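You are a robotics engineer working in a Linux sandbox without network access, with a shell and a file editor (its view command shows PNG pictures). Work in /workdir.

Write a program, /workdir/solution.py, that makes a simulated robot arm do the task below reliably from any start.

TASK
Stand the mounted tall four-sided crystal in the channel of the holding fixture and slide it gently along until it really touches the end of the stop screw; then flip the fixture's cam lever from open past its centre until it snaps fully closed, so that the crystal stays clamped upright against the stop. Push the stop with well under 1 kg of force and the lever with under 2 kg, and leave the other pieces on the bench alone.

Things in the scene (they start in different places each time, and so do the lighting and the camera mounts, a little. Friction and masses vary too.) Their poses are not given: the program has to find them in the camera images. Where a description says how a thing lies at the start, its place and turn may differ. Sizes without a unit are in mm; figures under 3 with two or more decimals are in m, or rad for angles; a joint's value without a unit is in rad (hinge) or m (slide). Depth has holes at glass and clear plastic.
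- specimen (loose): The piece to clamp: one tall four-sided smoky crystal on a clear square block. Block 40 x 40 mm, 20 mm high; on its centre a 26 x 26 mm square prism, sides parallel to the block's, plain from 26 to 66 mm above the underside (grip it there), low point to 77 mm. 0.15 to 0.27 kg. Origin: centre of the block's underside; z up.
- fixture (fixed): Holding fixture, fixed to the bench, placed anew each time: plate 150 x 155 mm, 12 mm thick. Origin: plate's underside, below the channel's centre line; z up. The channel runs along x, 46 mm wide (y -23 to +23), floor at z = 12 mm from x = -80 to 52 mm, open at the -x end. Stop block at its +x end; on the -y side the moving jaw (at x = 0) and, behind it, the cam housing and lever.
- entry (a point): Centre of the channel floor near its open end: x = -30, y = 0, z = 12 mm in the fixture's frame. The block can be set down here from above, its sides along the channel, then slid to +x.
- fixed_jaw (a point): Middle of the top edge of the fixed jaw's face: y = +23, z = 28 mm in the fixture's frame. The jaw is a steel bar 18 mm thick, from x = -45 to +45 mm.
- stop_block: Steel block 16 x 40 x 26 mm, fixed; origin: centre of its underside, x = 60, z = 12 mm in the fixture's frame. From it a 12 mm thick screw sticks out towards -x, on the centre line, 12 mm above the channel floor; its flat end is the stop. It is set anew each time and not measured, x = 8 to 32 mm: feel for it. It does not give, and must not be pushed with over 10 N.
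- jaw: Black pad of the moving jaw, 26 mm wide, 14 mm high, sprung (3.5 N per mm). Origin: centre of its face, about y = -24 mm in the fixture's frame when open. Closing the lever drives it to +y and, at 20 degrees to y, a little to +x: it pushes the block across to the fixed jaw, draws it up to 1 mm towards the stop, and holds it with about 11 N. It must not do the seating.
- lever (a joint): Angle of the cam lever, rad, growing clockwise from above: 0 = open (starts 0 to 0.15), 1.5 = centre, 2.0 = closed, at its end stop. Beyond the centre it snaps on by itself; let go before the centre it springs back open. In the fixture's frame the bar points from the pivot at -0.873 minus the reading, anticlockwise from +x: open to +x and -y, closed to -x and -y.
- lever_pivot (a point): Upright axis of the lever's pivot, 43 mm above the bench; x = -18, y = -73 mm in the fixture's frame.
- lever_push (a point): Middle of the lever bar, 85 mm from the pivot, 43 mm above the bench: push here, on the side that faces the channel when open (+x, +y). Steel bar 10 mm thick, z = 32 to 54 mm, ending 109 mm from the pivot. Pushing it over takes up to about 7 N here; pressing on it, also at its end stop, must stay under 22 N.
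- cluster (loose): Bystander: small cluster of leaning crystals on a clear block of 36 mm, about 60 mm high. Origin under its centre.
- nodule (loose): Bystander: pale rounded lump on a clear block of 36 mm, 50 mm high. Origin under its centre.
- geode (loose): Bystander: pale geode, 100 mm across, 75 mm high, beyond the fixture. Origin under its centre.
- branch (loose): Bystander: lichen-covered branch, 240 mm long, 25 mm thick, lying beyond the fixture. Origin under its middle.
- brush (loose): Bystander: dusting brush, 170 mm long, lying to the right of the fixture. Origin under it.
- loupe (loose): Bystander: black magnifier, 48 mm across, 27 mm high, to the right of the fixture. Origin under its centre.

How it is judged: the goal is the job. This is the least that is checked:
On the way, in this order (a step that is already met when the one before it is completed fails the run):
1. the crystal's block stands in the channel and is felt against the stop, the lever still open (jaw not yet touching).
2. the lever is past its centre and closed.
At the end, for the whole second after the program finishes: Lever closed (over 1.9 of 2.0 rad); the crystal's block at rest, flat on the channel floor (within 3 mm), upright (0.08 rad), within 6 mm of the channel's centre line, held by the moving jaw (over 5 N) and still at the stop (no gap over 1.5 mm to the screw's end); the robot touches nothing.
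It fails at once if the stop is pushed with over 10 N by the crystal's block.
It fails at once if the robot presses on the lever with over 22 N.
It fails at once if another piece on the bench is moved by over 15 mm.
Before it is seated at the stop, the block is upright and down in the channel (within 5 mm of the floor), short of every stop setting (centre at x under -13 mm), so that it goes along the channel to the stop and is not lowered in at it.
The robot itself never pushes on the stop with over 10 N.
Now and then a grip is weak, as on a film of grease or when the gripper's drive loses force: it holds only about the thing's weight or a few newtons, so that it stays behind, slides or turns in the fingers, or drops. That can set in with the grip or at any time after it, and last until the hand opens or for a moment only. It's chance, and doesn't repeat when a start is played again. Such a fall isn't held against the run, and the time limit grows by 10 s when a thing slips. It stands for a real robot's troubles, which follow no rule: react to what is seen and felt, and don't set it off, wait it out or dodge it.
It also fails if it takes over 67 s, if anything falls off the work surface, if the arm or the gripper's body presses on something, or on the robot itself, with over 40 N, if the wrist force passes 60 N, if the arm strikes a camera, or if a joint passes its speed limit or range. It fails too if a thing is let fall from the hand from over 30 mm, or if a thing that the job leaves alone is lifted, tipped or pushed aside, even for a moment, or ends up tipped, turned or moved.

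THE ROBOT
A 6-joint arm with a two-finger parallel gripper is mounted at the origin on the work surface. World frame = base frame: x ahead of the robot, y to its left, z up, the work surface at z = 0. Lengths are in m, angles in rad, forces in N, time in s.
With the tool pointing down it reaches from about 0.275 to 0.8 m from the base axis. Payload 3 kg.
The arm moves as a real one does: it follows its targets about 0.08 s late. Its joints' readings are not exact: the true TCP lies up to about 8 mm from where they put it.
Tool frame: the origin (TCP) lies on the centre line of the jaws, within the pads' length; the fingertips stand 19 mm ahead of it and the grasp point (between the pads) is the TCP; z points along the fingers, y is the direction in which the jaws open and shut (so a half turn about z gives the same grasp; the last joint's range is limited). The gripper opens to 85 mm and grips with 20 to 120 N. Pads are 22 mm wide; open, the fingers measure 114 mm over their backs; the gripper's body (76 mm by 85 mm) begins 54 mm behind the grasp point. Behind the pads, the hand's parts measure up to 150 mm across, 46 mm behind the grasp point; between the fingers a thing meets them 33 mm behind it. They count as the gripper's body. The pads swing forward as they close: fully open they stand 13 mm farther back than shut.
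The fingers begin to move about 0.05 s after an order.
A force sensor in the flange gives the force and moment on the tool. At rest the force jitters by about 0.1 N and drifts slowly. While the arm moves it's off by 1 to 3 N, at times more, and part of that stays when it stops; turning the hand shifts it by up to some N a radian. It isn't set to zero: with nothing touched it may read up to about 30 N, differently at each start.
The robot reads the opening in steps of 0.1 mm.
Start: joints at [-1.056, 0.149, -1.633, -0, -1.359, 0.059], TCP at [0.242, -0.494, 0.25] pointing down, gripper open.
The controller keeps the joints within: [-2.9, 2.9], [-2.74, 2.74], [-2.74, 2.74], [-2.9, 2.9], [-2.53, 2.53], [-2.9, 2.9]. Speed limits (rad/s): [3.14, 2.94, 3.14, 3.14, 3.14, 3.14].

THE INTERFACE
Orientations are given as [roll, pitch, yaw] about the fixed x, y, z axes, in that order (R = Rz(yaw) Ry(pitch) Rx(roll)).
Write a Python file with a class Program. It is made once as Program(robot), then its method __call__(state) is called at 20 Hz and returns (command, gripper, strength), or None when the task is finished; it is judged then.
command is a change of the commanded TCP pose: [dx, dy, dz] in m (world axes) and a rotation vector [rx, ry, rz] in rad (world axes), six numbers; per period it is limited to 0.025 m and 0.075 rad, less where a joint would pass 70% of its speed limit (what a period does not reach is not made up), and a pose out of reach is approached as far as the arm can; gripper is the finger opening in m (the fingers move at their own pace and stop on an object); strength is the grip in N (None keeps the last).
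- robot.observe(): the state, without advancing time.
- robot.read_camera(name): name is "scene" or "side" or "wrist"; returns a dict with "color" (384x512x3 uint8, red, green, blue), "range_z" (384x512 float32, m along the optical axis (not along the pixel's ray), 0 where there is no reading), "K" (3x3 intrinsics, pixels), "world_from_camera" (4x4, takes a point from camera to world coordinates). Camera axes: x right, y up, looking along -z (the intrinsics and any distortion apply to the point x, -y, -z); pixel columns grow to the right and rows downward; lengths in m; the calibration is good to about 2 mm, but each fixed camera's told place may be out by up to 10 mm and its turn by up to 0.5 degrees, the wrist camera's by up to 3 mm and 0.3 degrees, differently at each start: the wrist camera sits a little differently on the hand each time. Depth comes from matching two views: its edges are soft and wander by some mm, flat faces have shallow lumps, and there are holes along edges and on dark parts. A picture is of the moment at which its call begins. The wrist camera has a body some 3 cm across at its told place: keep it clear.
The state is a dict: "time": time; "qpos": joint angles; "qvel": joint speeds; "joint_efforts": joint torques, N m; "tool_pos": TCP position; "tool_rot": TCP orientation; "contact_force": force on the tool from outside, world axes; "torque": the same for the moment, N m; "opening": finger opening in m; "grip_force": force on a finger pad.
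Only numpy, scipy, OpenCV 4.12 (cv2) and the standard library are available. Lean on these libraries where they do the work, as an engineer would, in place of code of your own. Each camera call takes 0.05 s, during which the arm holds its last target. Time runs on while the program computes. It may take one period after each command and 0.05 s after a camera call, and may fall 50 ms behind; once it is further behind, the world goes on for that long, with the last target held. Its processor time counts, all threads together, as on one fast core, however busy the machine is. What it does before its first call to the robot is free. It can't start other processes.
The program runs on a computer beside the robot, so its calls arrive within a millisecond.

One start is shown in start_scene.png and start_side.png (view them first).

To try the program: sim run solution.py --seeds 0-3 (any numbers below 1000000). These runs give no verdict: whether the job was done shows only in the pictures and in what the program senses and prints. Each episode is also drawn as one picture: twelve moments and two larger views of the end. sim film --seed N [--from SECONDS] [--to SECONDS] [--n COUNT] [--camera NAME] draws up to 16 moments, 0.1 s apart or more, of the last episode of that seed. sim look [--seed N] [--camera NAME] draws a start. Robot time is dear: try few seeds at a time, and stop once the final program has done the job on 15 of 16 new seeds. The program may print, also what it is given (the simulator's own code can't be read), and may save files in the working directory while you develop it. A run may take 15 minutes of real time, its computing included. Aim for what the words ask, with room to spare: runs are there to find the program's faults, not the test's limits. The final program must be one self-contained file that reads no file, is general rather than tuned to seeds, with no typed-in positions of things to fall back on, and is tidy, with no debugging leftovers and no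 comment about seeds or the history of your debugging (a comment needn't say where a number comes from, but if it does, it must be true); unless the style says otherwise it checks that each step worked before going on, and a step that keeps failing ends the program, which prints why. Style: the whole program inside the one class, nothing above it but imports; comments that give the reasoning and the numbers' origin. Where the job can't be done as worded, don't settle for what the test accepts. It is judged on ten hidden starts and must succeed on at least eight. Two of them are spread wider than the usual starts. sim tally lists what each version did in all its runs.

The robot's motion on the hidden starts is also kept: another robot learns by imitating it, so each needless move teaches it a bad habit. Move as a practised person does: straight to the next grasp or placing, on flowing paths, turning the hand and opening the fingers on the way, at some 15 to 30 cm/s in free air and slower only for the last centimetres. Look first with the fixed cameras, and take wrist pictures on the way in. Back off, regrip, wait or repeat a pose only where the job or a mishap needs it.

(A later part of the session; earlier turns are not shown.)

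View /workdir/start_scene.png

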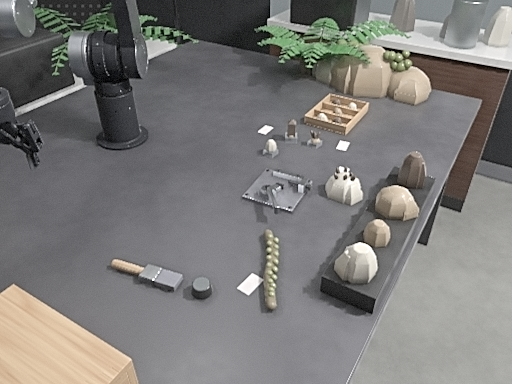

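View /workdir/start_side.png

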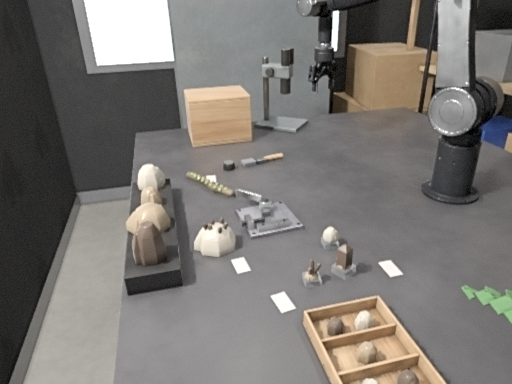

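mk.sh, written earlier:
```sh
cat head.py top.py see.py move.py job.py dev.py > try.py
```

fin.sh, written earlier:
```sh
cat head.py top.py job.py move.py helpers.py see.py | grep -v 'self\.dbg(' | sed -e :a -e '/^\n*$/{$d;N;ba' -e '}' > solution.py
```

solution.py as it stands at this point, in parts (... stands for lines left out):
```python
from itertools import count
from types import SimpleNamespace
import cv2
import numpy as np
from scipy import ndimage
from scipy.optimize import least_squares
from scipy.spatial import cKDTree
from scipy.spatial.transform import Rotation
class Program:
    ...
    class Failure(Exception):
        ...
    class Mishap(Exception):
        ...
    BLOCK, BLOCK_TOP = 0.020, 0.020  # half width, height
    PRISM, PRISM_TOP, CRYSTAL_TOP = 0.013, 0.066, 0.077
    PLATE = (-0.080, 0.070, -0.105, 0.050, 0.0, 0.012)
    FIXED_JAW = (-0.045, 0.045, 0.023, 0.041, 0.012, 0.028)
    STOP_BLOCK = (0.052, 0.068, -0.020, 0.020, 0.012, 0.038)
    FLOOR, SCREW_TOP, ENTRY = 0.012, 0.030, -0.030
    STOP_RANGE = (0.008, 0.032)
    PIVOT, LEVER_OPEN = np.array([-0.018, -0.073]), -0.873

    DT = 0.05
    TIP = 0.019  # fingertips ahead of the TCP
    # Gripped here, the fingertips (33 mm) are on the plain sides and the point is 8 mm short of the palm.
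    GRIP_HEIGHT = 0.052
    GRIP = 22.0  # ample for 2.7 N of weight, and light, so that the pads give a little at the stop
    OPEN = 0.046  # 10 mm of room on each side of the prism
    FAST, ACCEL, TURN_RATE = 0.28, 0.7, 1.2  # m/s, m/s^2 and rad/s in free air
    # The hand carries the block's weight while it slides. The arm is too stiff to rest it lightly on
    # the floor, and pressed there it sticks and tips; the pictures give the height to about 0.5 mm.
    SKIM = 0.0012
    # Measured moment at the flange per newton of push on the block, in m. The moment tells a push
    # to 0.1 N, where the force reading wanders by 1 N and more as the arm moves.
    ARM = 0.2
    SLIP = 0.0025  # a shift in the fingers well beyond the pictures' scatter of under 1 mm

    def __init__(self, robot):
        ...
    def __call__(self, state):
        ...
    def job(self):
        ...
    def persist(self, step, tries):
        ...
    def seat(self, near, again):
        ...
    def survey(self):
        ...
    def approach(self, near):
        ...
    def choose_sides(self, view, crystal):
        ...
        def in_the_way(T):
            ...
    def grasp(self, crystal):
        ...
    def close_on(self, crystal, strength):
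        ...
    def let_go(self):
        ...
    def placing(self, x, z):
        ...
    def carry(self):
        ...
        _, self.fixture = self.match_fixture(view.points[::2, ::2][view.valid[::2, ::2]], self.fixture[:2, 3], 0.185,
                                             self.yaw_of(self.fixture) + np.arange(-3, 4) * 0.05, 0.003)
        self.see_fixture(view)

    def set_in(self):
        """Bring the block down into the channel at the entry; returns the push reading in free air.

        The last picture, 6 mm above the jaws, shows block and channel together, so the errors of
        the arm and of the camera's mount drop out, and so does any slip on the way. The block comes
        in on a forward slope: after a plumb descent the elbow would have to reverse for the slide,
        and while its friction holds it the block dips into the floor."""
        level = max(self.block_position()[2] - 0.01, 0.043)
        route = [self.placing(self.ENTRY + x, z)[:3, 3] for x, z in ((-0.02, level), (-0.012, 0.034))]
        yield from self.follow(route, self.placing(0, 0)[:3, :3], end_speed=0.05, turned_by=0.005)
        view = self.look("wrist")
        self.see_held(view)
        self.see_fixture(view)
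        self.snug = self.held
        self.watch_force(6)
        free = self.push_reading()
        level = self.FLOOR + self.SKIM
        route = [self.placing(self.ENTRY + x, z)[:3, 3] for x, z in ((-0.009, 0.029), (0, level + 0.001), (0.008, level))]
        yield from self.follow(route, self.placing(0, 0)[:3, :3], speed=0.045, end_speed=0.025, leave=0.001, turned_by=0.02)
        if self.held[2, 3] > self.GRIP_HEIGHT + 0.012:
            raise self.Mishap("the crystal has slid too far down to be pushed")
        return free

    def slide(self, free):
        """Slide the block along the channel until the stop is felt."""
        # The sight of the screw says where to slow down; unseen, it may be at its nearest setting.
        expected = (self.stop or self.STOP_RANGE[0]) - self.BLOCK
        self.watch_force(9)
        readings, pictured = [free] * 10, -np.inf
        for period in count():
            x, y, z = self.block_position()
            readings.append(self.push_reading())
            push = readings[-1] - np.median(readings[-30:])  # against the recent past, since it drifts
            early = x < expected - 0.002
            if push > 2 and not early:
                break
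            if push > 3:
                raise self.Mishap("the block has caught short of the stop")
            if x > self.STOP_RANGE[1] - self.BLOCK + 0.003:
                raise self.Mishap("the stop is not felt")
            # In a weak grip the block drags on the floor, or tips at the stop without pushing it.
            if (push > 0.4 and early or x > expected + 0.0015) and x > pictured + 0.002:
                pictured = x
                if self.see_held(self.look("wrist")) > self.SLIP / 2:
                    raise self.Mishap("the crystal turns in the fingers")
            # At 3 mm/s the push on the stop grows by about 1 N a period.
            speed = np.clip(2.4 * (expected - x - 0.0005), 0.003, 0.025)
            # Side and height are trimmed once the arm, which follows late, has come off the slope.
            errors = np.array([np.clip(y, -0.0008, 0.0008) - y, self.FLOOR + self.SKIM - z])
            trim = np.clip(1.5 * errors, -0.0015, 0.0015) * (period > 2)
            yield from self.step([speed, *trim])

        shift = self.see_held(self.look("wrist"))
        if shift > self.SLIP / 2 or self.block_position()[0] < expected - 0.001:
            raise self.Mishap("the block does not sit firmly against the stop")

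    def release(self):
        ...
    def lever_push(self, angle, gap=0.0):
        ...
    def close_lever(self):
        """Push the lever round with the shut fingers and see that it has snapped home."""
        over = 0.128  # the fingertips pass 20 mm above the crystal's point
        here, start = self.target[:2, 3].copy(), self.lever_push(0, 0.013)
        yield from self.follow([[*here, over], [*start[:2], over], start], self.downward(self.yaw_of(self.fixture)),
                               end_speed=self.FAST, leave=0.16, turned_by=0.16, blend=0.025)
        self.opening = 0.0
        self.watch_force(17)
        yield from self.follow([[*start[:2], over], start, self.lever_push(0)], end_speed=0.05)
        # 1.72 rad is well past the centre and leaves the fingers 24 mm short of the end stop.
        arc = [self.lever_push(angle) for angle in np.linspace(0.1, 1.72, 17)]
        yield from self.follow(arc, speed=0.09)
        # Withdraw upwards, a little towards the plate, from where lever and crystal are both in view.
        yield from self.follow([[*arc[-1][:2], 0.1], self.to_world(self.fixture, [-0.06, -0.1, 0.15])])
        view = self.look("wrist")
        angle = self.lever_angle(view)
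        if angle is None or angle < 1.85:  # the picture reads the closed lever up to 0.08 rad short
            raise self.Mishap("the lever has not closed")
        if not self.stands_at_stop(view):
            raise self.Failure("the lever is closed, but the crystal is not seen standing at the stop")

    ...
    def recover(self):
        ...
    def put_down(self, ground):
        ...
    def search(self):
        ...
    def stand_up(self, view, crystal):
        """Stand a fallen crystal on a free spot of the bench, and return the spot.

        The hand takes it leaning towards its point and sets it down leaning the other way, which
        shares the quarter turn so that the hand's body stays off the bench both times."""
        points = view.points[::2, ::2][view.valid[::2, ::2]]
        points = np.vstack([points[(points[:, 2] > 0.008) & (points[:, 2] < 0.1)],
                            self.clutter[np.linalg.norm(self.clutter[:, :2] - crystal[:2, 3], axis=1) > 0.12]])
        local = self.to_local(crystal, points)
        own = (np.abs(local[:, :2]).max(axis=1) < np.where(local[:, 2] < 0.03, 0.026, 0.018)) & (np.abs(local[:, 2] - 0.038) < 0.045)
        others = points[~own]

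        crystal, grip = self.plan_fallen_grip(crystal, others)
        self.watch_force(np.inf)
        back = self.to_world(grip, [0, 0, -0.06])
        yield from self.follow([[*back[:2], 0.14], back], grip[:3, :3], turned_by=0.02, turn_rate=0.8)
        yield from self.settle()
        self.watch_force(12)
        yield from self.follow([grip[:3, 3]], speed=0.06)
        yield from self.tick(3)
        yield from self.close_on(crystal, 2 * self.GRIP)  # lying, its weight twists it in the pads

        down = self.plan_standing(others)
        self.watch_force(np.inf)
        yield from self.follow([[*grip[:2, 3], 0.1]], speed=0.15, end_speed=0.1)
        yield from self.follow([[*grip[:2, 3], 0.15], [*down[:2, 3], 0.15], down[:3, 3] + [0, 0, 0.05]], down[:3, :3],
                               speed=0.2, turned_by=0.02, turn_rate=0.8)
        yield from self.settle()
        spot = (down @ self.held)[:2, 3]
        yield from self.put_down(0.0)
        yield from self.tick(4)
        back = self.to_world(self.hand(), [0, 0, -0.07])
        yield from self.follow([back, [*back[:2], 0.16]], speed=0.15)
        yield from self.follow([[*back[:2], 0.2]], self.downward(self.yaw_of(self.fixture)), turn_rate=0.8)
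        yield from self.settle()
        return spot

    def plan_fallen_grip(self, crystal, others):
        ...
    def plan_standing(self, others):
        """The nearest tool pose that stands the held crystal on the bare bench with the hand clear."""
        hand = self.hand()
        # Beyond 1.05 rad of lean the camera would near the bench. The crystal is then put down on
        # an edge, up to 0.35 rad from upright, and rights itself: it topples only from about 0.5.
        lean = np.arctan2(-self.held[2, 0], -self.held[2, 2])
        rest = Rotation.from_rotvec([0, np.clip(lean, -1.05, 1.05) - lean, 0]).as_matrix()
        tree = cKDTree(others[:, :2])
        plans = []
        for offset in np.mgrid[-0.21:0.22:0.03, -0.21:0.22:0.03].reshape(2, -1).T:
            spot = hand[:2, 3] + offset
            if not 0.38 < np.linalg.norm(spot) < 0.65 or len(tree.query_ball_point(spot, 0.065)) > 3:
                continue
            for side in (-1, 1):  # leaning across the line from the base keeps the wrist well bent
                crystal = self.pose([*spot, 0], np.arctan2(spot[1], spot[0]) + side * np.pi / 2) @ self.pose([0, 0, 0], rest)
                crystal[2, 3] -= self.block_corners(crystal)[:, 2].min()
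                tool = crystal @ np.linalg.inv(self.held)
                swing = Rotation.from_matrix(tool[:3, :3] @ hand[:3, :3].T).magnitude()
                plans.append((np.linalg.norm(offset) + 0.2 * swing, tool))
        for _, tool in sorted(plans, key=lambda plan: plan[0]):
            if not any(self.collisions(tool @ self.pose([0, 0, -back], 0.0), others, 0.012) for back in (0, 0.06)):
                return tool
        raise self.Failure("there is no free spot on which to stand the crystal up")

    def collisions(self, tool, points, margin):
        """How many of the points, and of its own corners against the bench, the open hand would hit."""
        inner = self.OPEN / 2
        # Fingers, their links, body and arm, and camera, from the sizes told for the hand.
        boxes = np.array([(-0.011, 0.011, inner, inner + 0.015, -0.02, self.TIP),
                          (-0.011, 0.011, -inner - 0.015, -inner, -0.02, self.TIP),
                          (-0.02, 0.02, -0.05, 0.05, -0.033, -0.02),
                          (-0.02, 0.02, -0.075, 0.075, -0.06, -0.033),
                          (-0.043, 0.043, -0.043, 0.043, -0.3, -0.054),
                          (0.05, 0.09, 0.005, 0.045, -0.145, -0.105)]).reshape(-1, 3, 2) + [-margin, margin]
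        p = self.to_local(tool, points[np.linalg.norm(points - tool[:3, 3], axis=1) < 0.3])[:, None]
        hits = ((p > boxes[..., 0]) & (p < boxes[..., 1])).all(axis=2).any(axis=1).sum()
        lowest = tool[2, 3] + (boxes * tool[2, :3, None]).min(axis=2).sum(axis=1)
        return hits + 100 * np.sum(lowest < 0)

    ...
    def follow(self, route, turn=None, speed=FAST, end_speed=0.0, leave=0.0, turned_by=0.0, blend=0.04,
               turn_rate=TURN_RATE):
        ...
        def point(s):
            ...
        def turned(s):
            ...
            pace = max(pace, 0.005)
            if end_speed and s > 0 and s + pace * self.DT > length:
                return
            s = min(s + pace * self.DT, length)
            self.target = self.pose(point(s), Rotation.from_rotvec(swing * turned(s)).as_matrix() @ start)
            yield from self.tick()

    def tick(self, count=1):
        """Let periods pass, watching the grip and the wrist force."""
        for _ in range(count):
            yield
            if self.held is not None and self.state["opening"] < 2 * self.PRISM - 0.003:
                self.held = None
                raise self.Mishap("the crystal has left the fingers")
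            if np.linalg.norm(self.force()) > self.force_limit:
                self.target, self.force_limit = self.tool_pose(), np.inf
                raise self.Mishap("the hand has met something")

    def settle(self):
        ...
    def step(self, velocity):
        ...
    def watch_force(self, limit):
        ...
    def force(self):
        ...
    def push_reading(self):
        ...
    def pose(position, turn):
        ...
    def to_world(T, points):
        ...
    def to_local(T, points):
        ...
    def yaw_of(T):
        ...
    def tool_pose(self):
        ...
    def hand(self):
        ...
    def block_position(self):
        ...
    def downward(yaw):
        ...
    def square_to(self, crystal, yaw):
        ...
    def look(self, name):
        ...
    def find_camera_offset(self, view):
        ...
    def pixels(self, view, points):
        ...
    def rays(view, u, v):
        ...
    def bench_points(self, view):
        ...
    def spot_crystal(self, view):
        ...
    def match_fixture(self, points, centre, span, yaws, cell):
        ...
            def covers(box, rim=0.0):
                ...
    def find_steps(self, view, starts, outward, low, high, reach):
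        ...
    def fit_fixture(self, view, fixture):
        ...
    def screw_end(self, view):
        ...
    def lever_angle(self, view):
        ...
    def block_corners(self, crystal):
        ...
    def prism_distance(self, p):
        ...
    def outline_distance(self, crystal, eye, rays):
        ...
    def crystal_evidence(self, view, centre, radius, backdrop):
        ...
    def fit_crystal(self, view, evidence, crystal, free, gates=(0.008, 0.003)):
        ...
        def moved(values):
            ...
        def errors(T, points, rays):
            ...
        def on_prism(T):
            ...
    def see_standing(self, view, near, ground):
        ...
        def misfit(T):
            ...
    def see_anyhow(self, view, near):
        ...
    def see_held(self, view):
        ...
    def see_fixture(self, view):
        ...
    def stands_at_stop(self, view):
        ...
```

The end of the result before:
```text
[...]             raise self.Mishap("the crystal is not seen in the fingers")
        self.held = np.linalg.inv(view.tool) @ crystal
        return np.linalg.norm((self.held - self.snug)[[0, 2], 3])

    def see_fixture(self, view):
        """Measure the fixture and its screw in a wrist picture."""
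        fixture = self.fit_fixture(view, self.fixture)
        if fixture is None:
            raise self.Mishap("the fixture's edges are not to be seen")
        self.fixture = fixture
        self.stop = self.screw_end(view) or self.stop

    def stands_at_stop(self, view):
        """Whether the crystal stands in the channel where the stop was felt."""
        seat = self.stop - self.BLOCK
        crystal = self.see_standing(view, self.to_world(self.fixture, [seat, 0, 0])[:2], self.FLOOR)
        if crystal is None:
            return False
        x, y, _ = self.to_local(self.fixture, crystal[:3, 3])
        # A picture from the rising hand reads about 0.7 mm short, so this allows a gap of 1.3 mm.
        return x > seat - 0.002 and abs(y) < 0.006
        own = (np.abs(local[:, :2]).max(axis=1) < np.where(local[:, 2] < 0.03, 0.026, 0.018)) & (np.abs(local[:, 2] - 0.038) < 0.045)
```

```bash
cd /workdir; python3 - <<'E'
def rep(f,a,b):
    s=open(f).read();assert s.count(a)==1,(f,a,s.count(a));open(f,'w').write(s.replace(a,b))
rep('helpers.py','def tick(self, count=1)','def tick(self, periods=1)')
rep('helpers.py','range(count)','range(periods)')
rep('job.py','The last picture, 6 mm above the jaws,','The last picture, just above the jaws,')
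rep('job.py','< expected - 0.001:','< expected - 0.0015:')
rep('job.py','self.watch_force(6)','self.watch_force(7)')
rep('job.py','''an edge, up to 0.35 rad from upright, and rights itself: it topples only from about 0.5.''','''an edge and rights itself; should it fall over instead, it lies flat and free for another try.''')
rep('job.py','''        own = (np.abs(local[:, :2]).max(axis=1) < np.where(local[:, 2] < 0.03, 0.026, 0.018)) & (np.abs(local[:, 2] - 0.038) < 0.045)
''','''        girth = np.where(local[:, 2] < 0.03, self.BLOCK, self.PRISM) + 0.0055  # with the blur of its edges
        own = (np.abs(local[:, :2]).max(axis=1) < girth) & (np.abs(local[:, 2] - 0.038) < 0.045)
''')
rep('job.py','''            if push > 2 and not early:
''','''            # The arm halts late: 2 N here becomes about 4 N, a firm touch and well under the 10 N allowed.
            if push > 2 and not early:
''')
rep('job.py','''        self.watch_force(17)
''','''        self.watch_force(17)  # the push with its friction reads about 10 N; 22 N is the limit
''')
rep('top.py','''and pressed there it sticks and tips; the pictures give the height to about 0.5 mm.''','''and pressed there it sticks and tips. A picture from the descending hand reads about
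    # 0.5 mm high, so the block skims some 0.7 mm over the floor and settles as the fingers open.''')
rep('top.py','so that the pads give a little at the stop','so that the crystal can give in the pads at the stop')
rep('job.py','from the sizes told for the hand.','from the sizes told for the hand and\n        # the camera\'s told place on it.')
E
sh fin.sh; sh mk.sh; python3 -c "import solution"; grep -c dbg solution.py; sim run solution.py --seeds 100-107
```

```text
0
seed 100: ran (16.67 s, 0.12 s of it while the program computed)
  peaks (forces smoothed over 0.04 s; joint_speed as a share of its limit): {'wrist_N': 9.05, 'joint_speed': 0.34}
  printed:
    The crystal is clamped against the stop.
seed 101: ran (16.77 s, 0.12 s of it while the program computed)
  peaks (forces smoothed over 0.04 s; joint_speed as a share of its limit): {'wrist_N': 8.97, 'joint_speed': 0.3}
  printed:
    The crystal is clamped against the stop.
seed 102: ran (14.67 s, 0.12 s of it while the program computed)
  peaks (forces smoothed over 0.04 s; joint_speed as a share of its limit): {'wrist_N': 10.39, 'joint_speed': 0.47}
  printed:
    The crystal is clamped against the stop.
seed 103: ran (15.18 s, 0.13 s of it while the program computed)
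  peaks (forces smoothed over 0.04 s; joint_speed as a share of its limit): {'wrist_N': 9.25, 'joint_speed': 0.41}
  printed:
    The crystal is clamped against the stop.
seed 104: ran (15.22 s, 0.12 s of it while the program computed)
  peaks (forces smoothed over 0.04 s; joint_speed as a share of its limit): {'wrist_N': 8.98, 'joint_speed': 0.34}
  printed:
    The crystal is clamped against the stop.
seed 105: ran (14.17 s, 0.12 s of it while the program computed)
  peaks (forces smoothed over 0.04 s; joint_speed as a share of its limit): {'wrist_N': 9.36, 'joint_speed': 0.21}
  printed:
    The crystal is clamped against the stop.
seed 106: ran (14.43 s, 0.13 s of it while the program computed)
  peaks (forces smoothed over 0.04 s; joint_speed as a share of its limit): {'wrist_N': 9.2, 'joint_speed': 0.42}
  printed:
    The crystal is clamped against the stop.
seed 107: ran (20.1 s, 0.15 s of it while the program computed)
  peaks (forces smoothed over 0.04 s; joint_speed as a share of its limit): {'wrist_N': 9.3, 'joint_speed': 0.35}
  printed:
    9.5 s: the crystal turns in the fingers.
    The crystal is clamped against the stop.
seed 100 drawn, picture: /workdir/pics/film_41_100.png
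seed 101 drawn, picture: /workdir/pics/film_41_101.png
seed 102 drawn, picture: /workdir/pics/film_41_102.png
seed 103 drawn, picture: /workdir/pics/film_41_103.png
seed 104 drawn, picture: /workdir/pics/film_41_104.png
seed 105 drawn, picture: /workdir/pics/film_41_105.png
seed 106 drawn, picture: /workdir/pics/film_41_106.png
seed 107 drawn, picture: /workdir/pics/film_41_107.png
8 run
```

```bash
cd /workdir; sim run solution.py --seeds 108-115 | grep -v drawn; python3 -c "
import cv2,glob,numpy as np
F=sorted(glob.glob('pics/film_*_1[01][0-9].png'),key=lambda f:f[-7:])
I=[cv2.imread(f) for f in F];print(len(I),I[0].shape)
r=[i[675:,:600] for i in I];cv2.imwrite('a.png',cv2.resize(np.vstack([np.hstack(r[k:k+4]) for k in range(0,16,4)]),None,fx=.85,fy=.85,interpolation=cv2.INTER_AREA))
r=[cv2.resize(np.clip(cv2.absdiff(cv2.blur(i[:225,:300],(2,2)),cv2.blur(i[450:675,900:],(2,2))).astype(int)*4+i[:225,:300]//4,0,255).astype(np.uint8)[20:200,50:270],None,fx=2.2,fy=2.2) for i in I];cv2.imwrite('b.png',np.vstack([np.hstack(r[k:k+4]) for k in range(0,16,4)]))
"
```

View /workdir/a.png

View /workdir/b.png

```text
seed 108: ran (16.3 s, 0.15 s of it while the program computed)
  peaks (forces smoothed over 0.04 s; joint_speed as a share of its limit): {'wrist_N': 9.14, 'joint_speed': 0.33}
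  printed:
    The crystal is clamped against the stop.
seed 109: ran (15.59 s, 0.14 s of it while the program computed)
  peaks (forces smoothed over 0.04 s; joint_speed as a share of its limit): {'wrist_N': 9.47, 'joint_speed': 0.38}
  printed:
    The crystal is clamped against the stop.
seed 110: ran (14.73 s, 0.13 s of it while the program computed)
  peaks (forces smoothed over 0.04 s; joint_speed as a share of its limit): {'wrist_N': 11.01, 'joint_speed': 0.47}
  printed:
    The crystal is clamped against the stop.
seed 111: ran (14.63 s, 0.13 s of it while the program computed)
  peaks (forces smoothed over 0.04 s; joint_speed as a share of its limit): {'wrist_N': 9.21, 'joint_speed': 0.22}
  printed:
    The crystal is clamped against the stop.
seed 112: ran (15.77 s, 0.12 s of it while the program computed)
  peaks (forces smoothed over 0.04 s; joint_speed as a share of its limit): {'wrist_N': 9.07, 'joint_speed': 0.22}
  printed:
    The crystal is clamped against the stop.
seed 113: ran (15.69 s, 0.14 s of it while the program computed)
  peaks (forces smoothed over 0.04 s; joint_speed as a share of its limit): {'wrist_N': 12.08, 'joint_speed': 0.4}
  printed:
    The crystal is clamped against the stop.
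seed 114: ran (14.93 s, 0.13 s of it while the program computed)
  peaks (forces smoothed over 0.04 s; joint_speed as a share of its limit): {'wrist_N': 9.02, 'joint_speed': 0.36}
  printed:
    The crystal is clamped against the stop.
seed 115: ran (13.78 s, 0.13 s of it while the program computed)
  peaks (forces smoothed over 0.04 s; joint_speed as a share of its limit): {'wrist_N': 8.92, 'joint_speed': 0.24}
  printed:
    The crystal is clamped against the stop.
8 run
16 (1125, 1200, 3)
```

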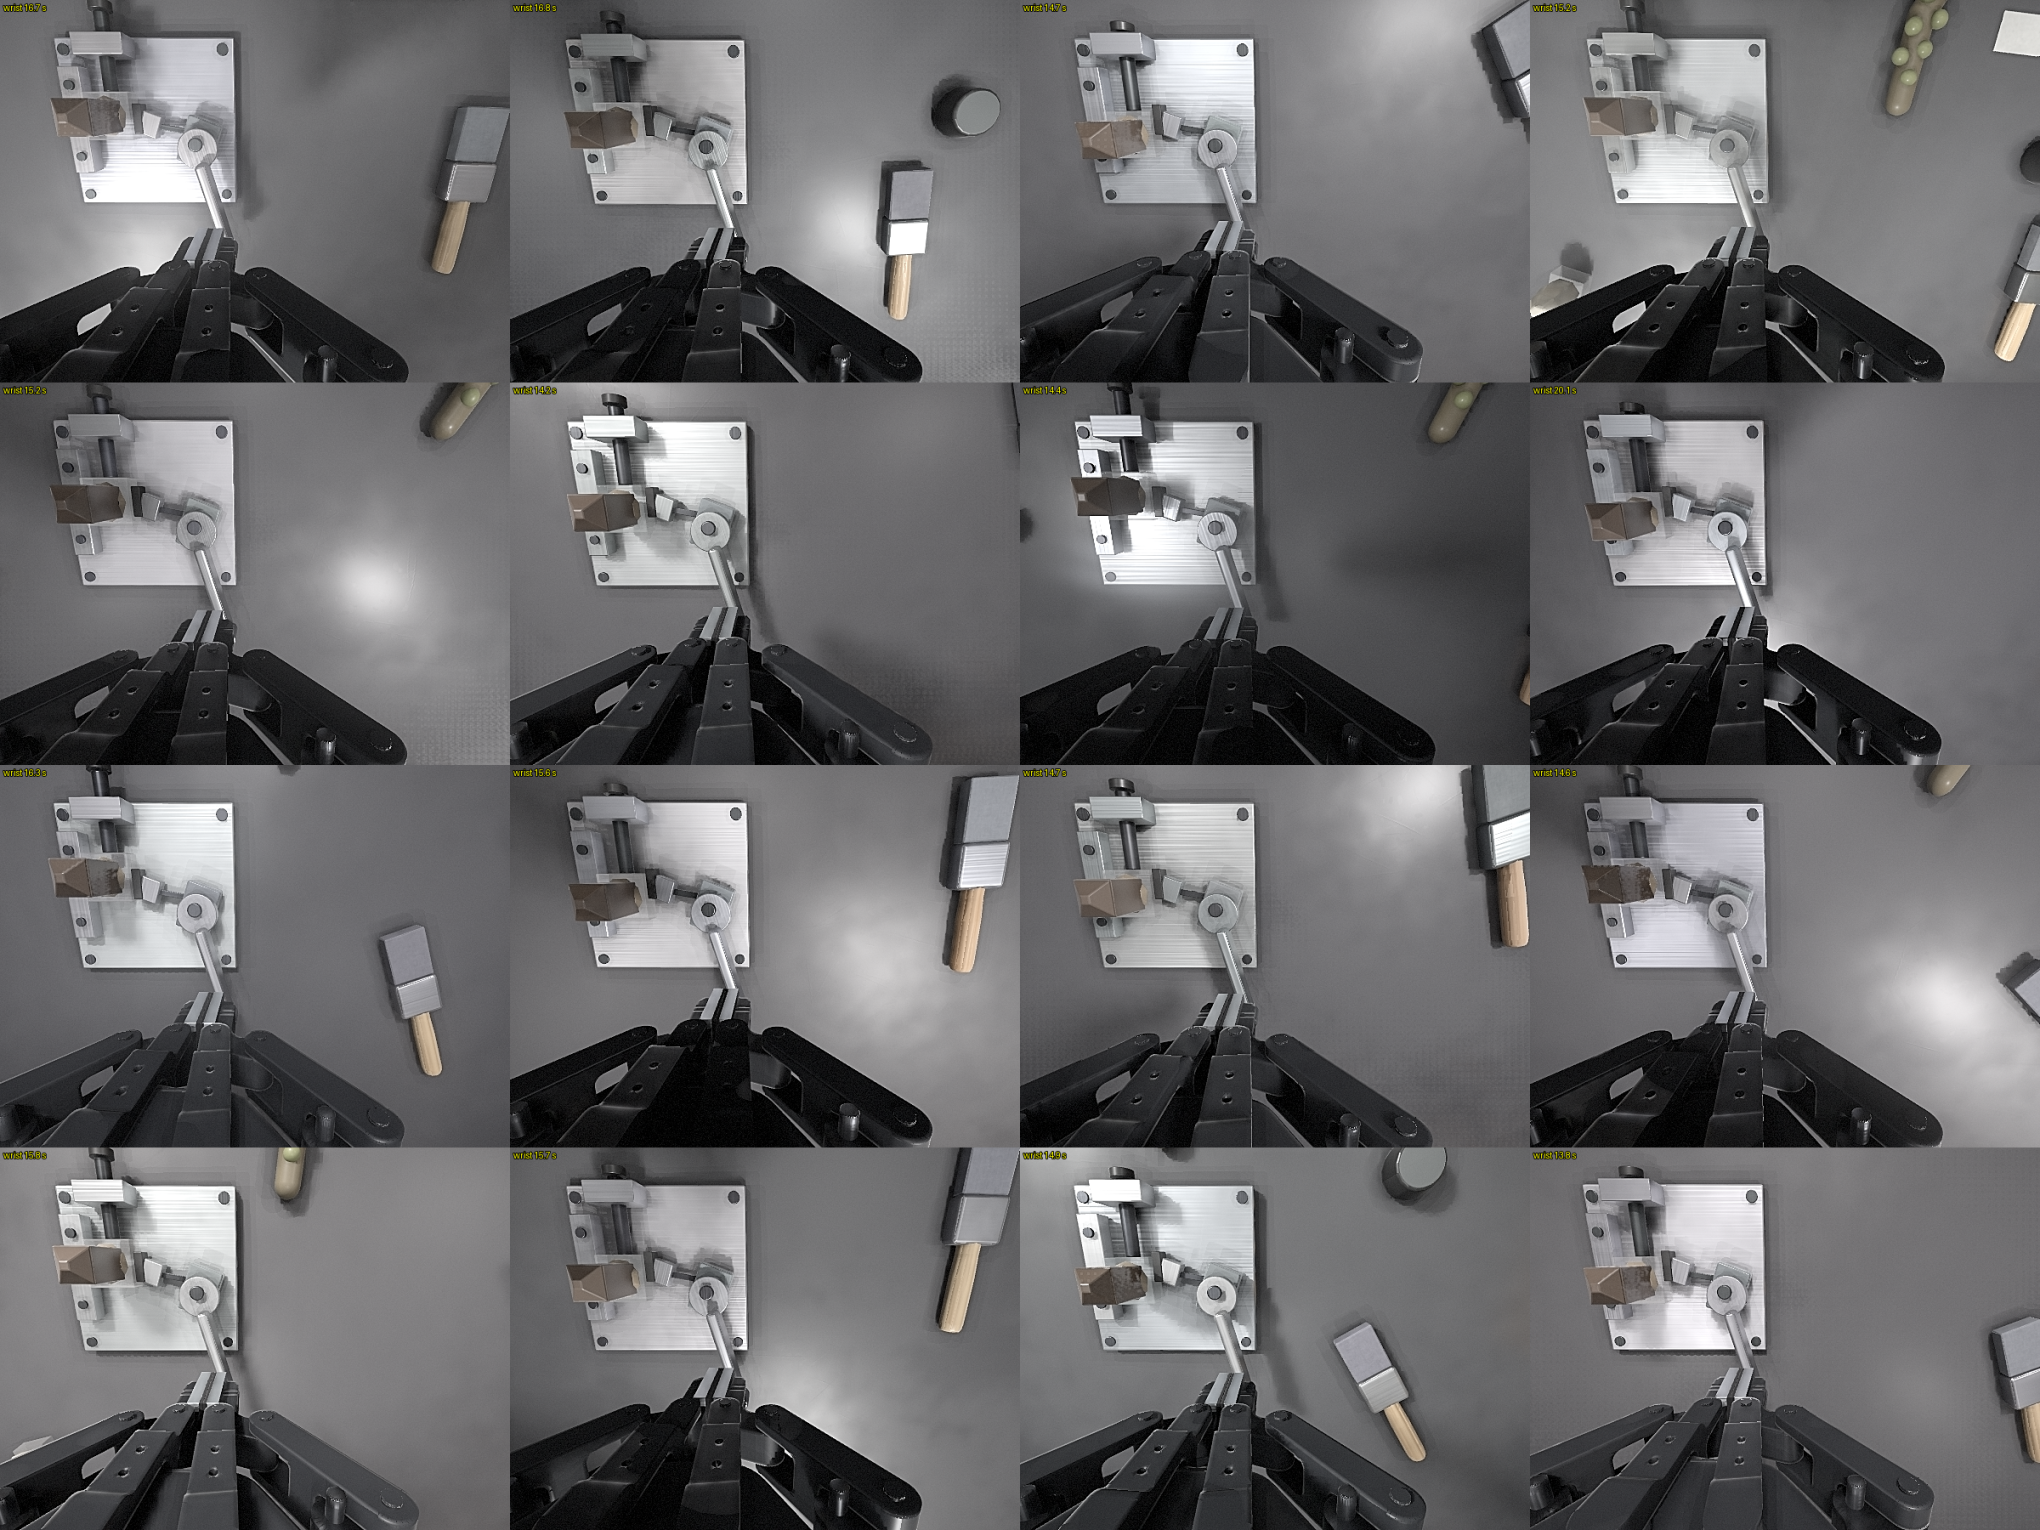

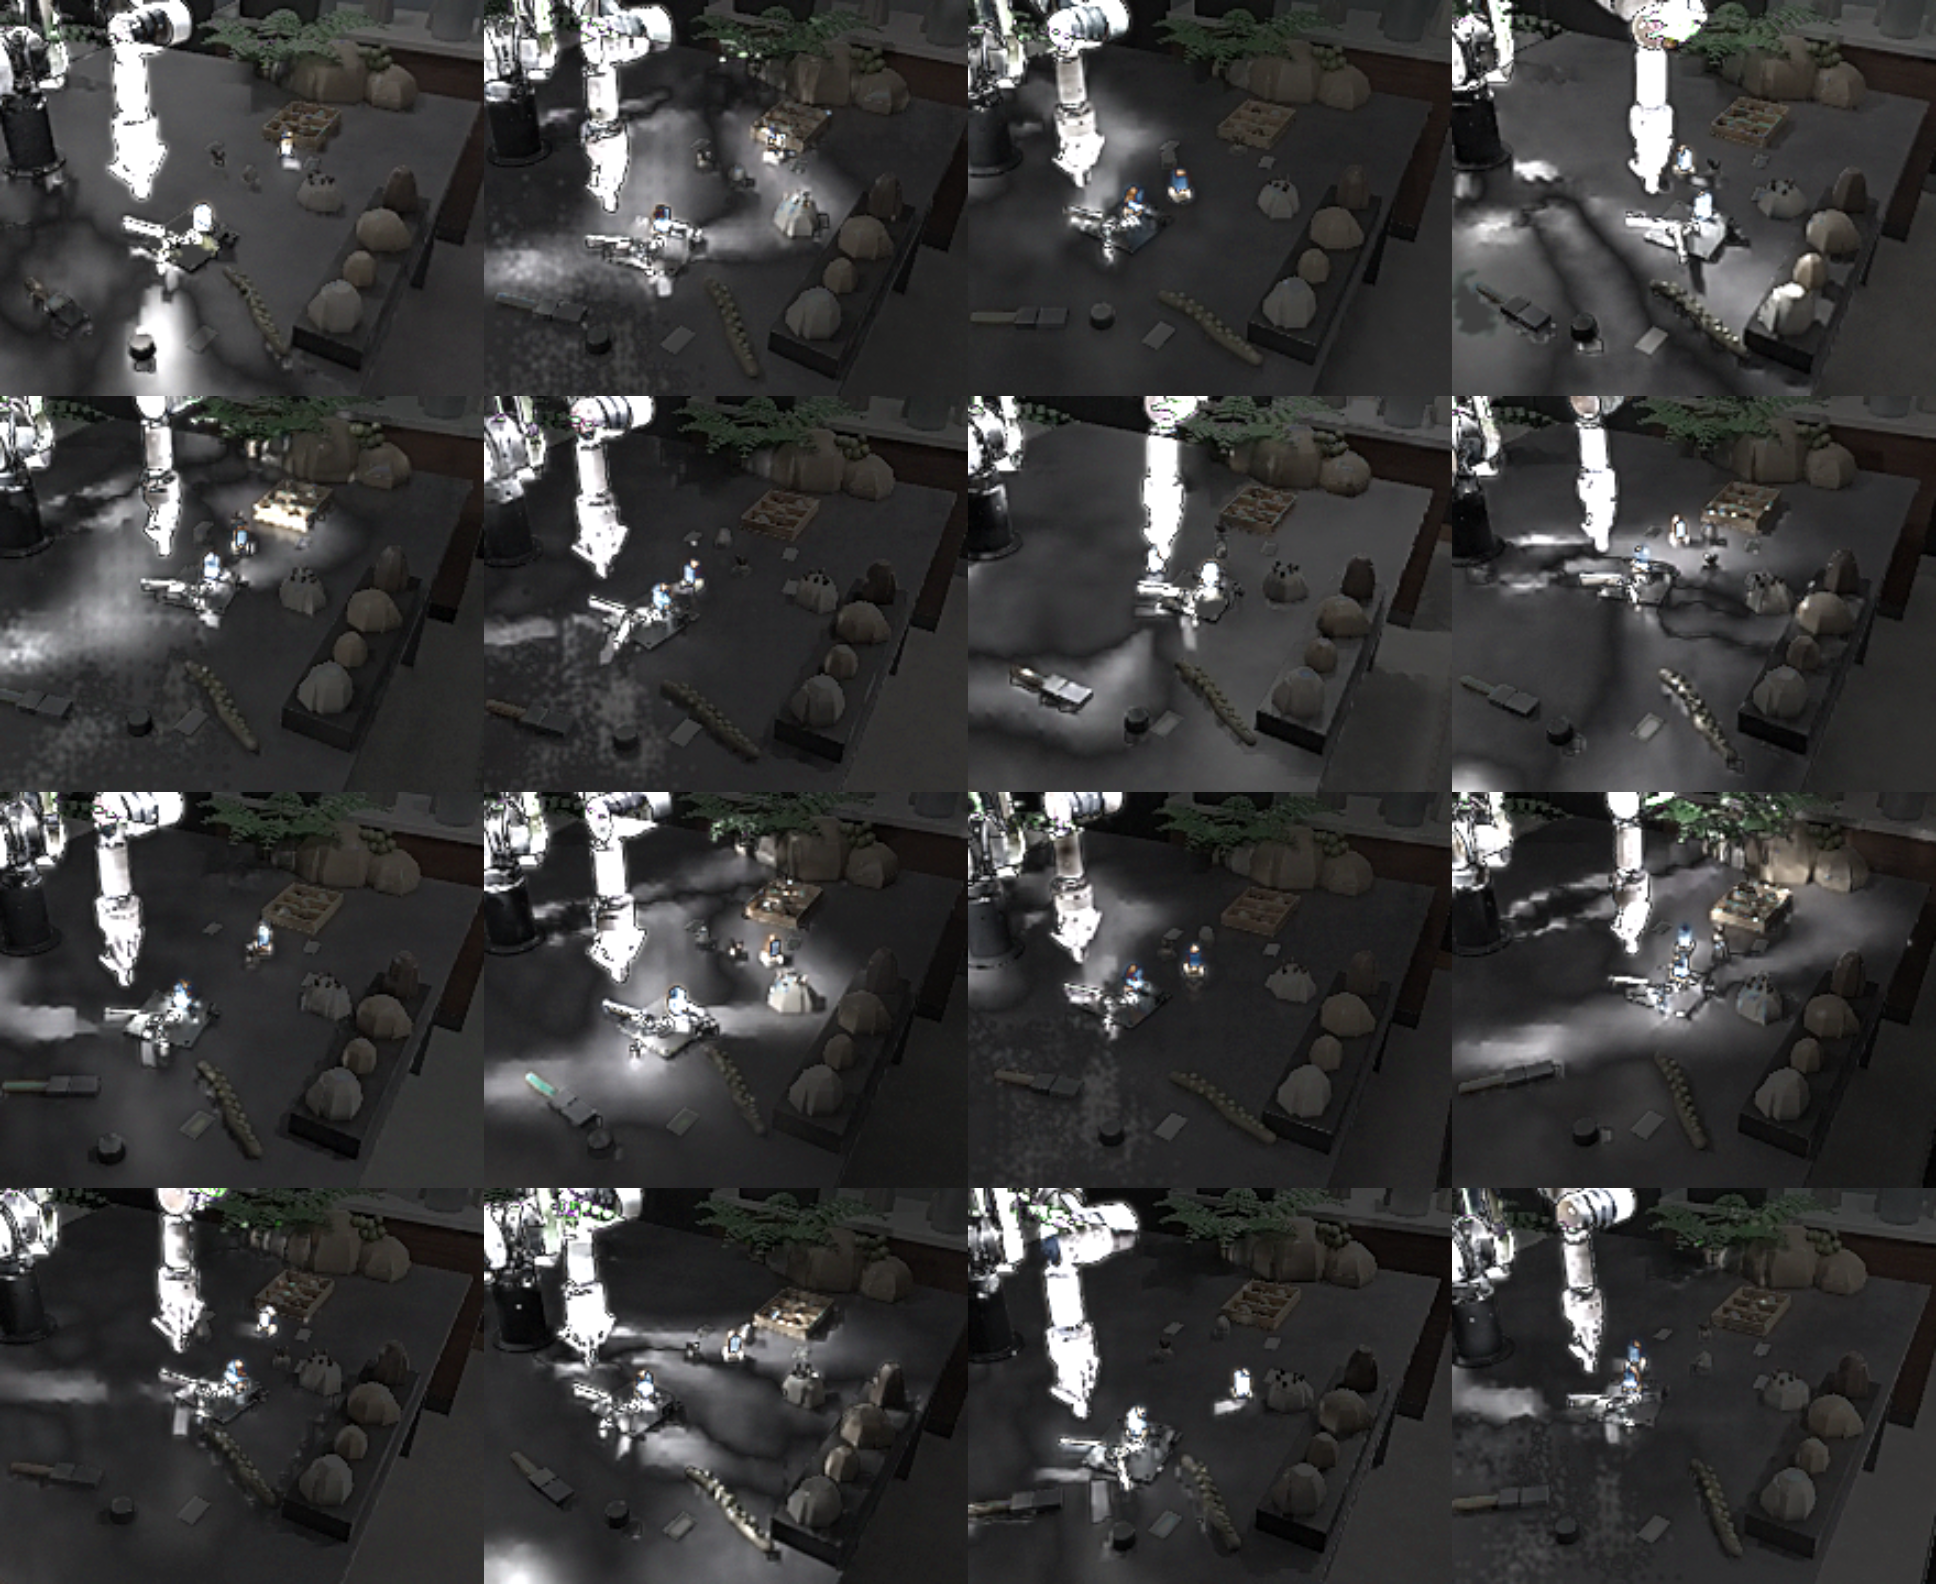

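```bash
cd /workdir; sim tally | tail -30; mkdir -p dev; mv d t[0-9].py m.py m2.py u.py lg.py pv.py kin.py probe*.py try.py inj.py dev.py head.py top.py job.py move.py helpers.py see.py seeonly.py const0.py *.sh a*.png b.png dev/ 2>/dev/null; ls; wc -l solution.py
```

```text
versions 1-8: 22 runs
version 9, inj.py: 1 runs, on seeds 6; peak wrist force 12 N, highest fall 13 mm, largest shift of a thing to be left alone 0 mm
version 10, inj.py: 1 runs, on seeds 7; peak wrist force 50 N, highest fall 13 mm, largest shift of a thing to be left alone 0 mm
version 11, inj.py: 1 runs, on seeds 4; peak wrist force 9 N, highest fall 28 mm, largest shift of a thing to be left alone 0 mm
version 12, inj.py: 1 runs, on seeds 8; peak wrist force 41 N, highest fall 16 mm, largest shift of a thing to be left alone 0 mm
version 13, inj.py: 1 runs, on seeds 9; peak wrist force 9 N, highest fall 30 mm, largest shift of a thing to be left alone 0 mm
version 14, inj.py: 1 runs, on seeds 10; peak wrist force 9 N, highest fall 49 mm, largest shift of a thing to be left alone 0 mm
version 15, inj.py: 1 runs, on seeds 11; peak wrist force 9 N, highest fall 28 mm, largest shift of a thing to be left alone 0 mm
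version 16, inj.py: 1 runs, on seeds 12; peak wrist force 5 N, highest fall 16 mm, largest shift of a thing to be left alone 0 mm
version 17, inj.py: 1 runs, on seeds 13; peak wrist force 9 N, highest fall 32 mm, largest shift of a thing to be left alone 0 mm
version 18, inj.py: 1 runs, on seeds 11; peak wrist force 9 N, highest fall 34 mm, largest shift of a thing to be left alone 0 mm
version 19, inj.py: 1 runs, on seeds 12; peak wrist force 15 N, highest fall 21 mm, largest shift of a thing to be left alone 0 mm
version 20, solution.py as it stands: 16 runs, on seeds 100-115; peak wrist force 12 N, highest fall 0 mm, largest shift of a thing to be left alone 0 mm
dev
pics
solution.py
start_scene.png
start_side.png
952 solution.py
```

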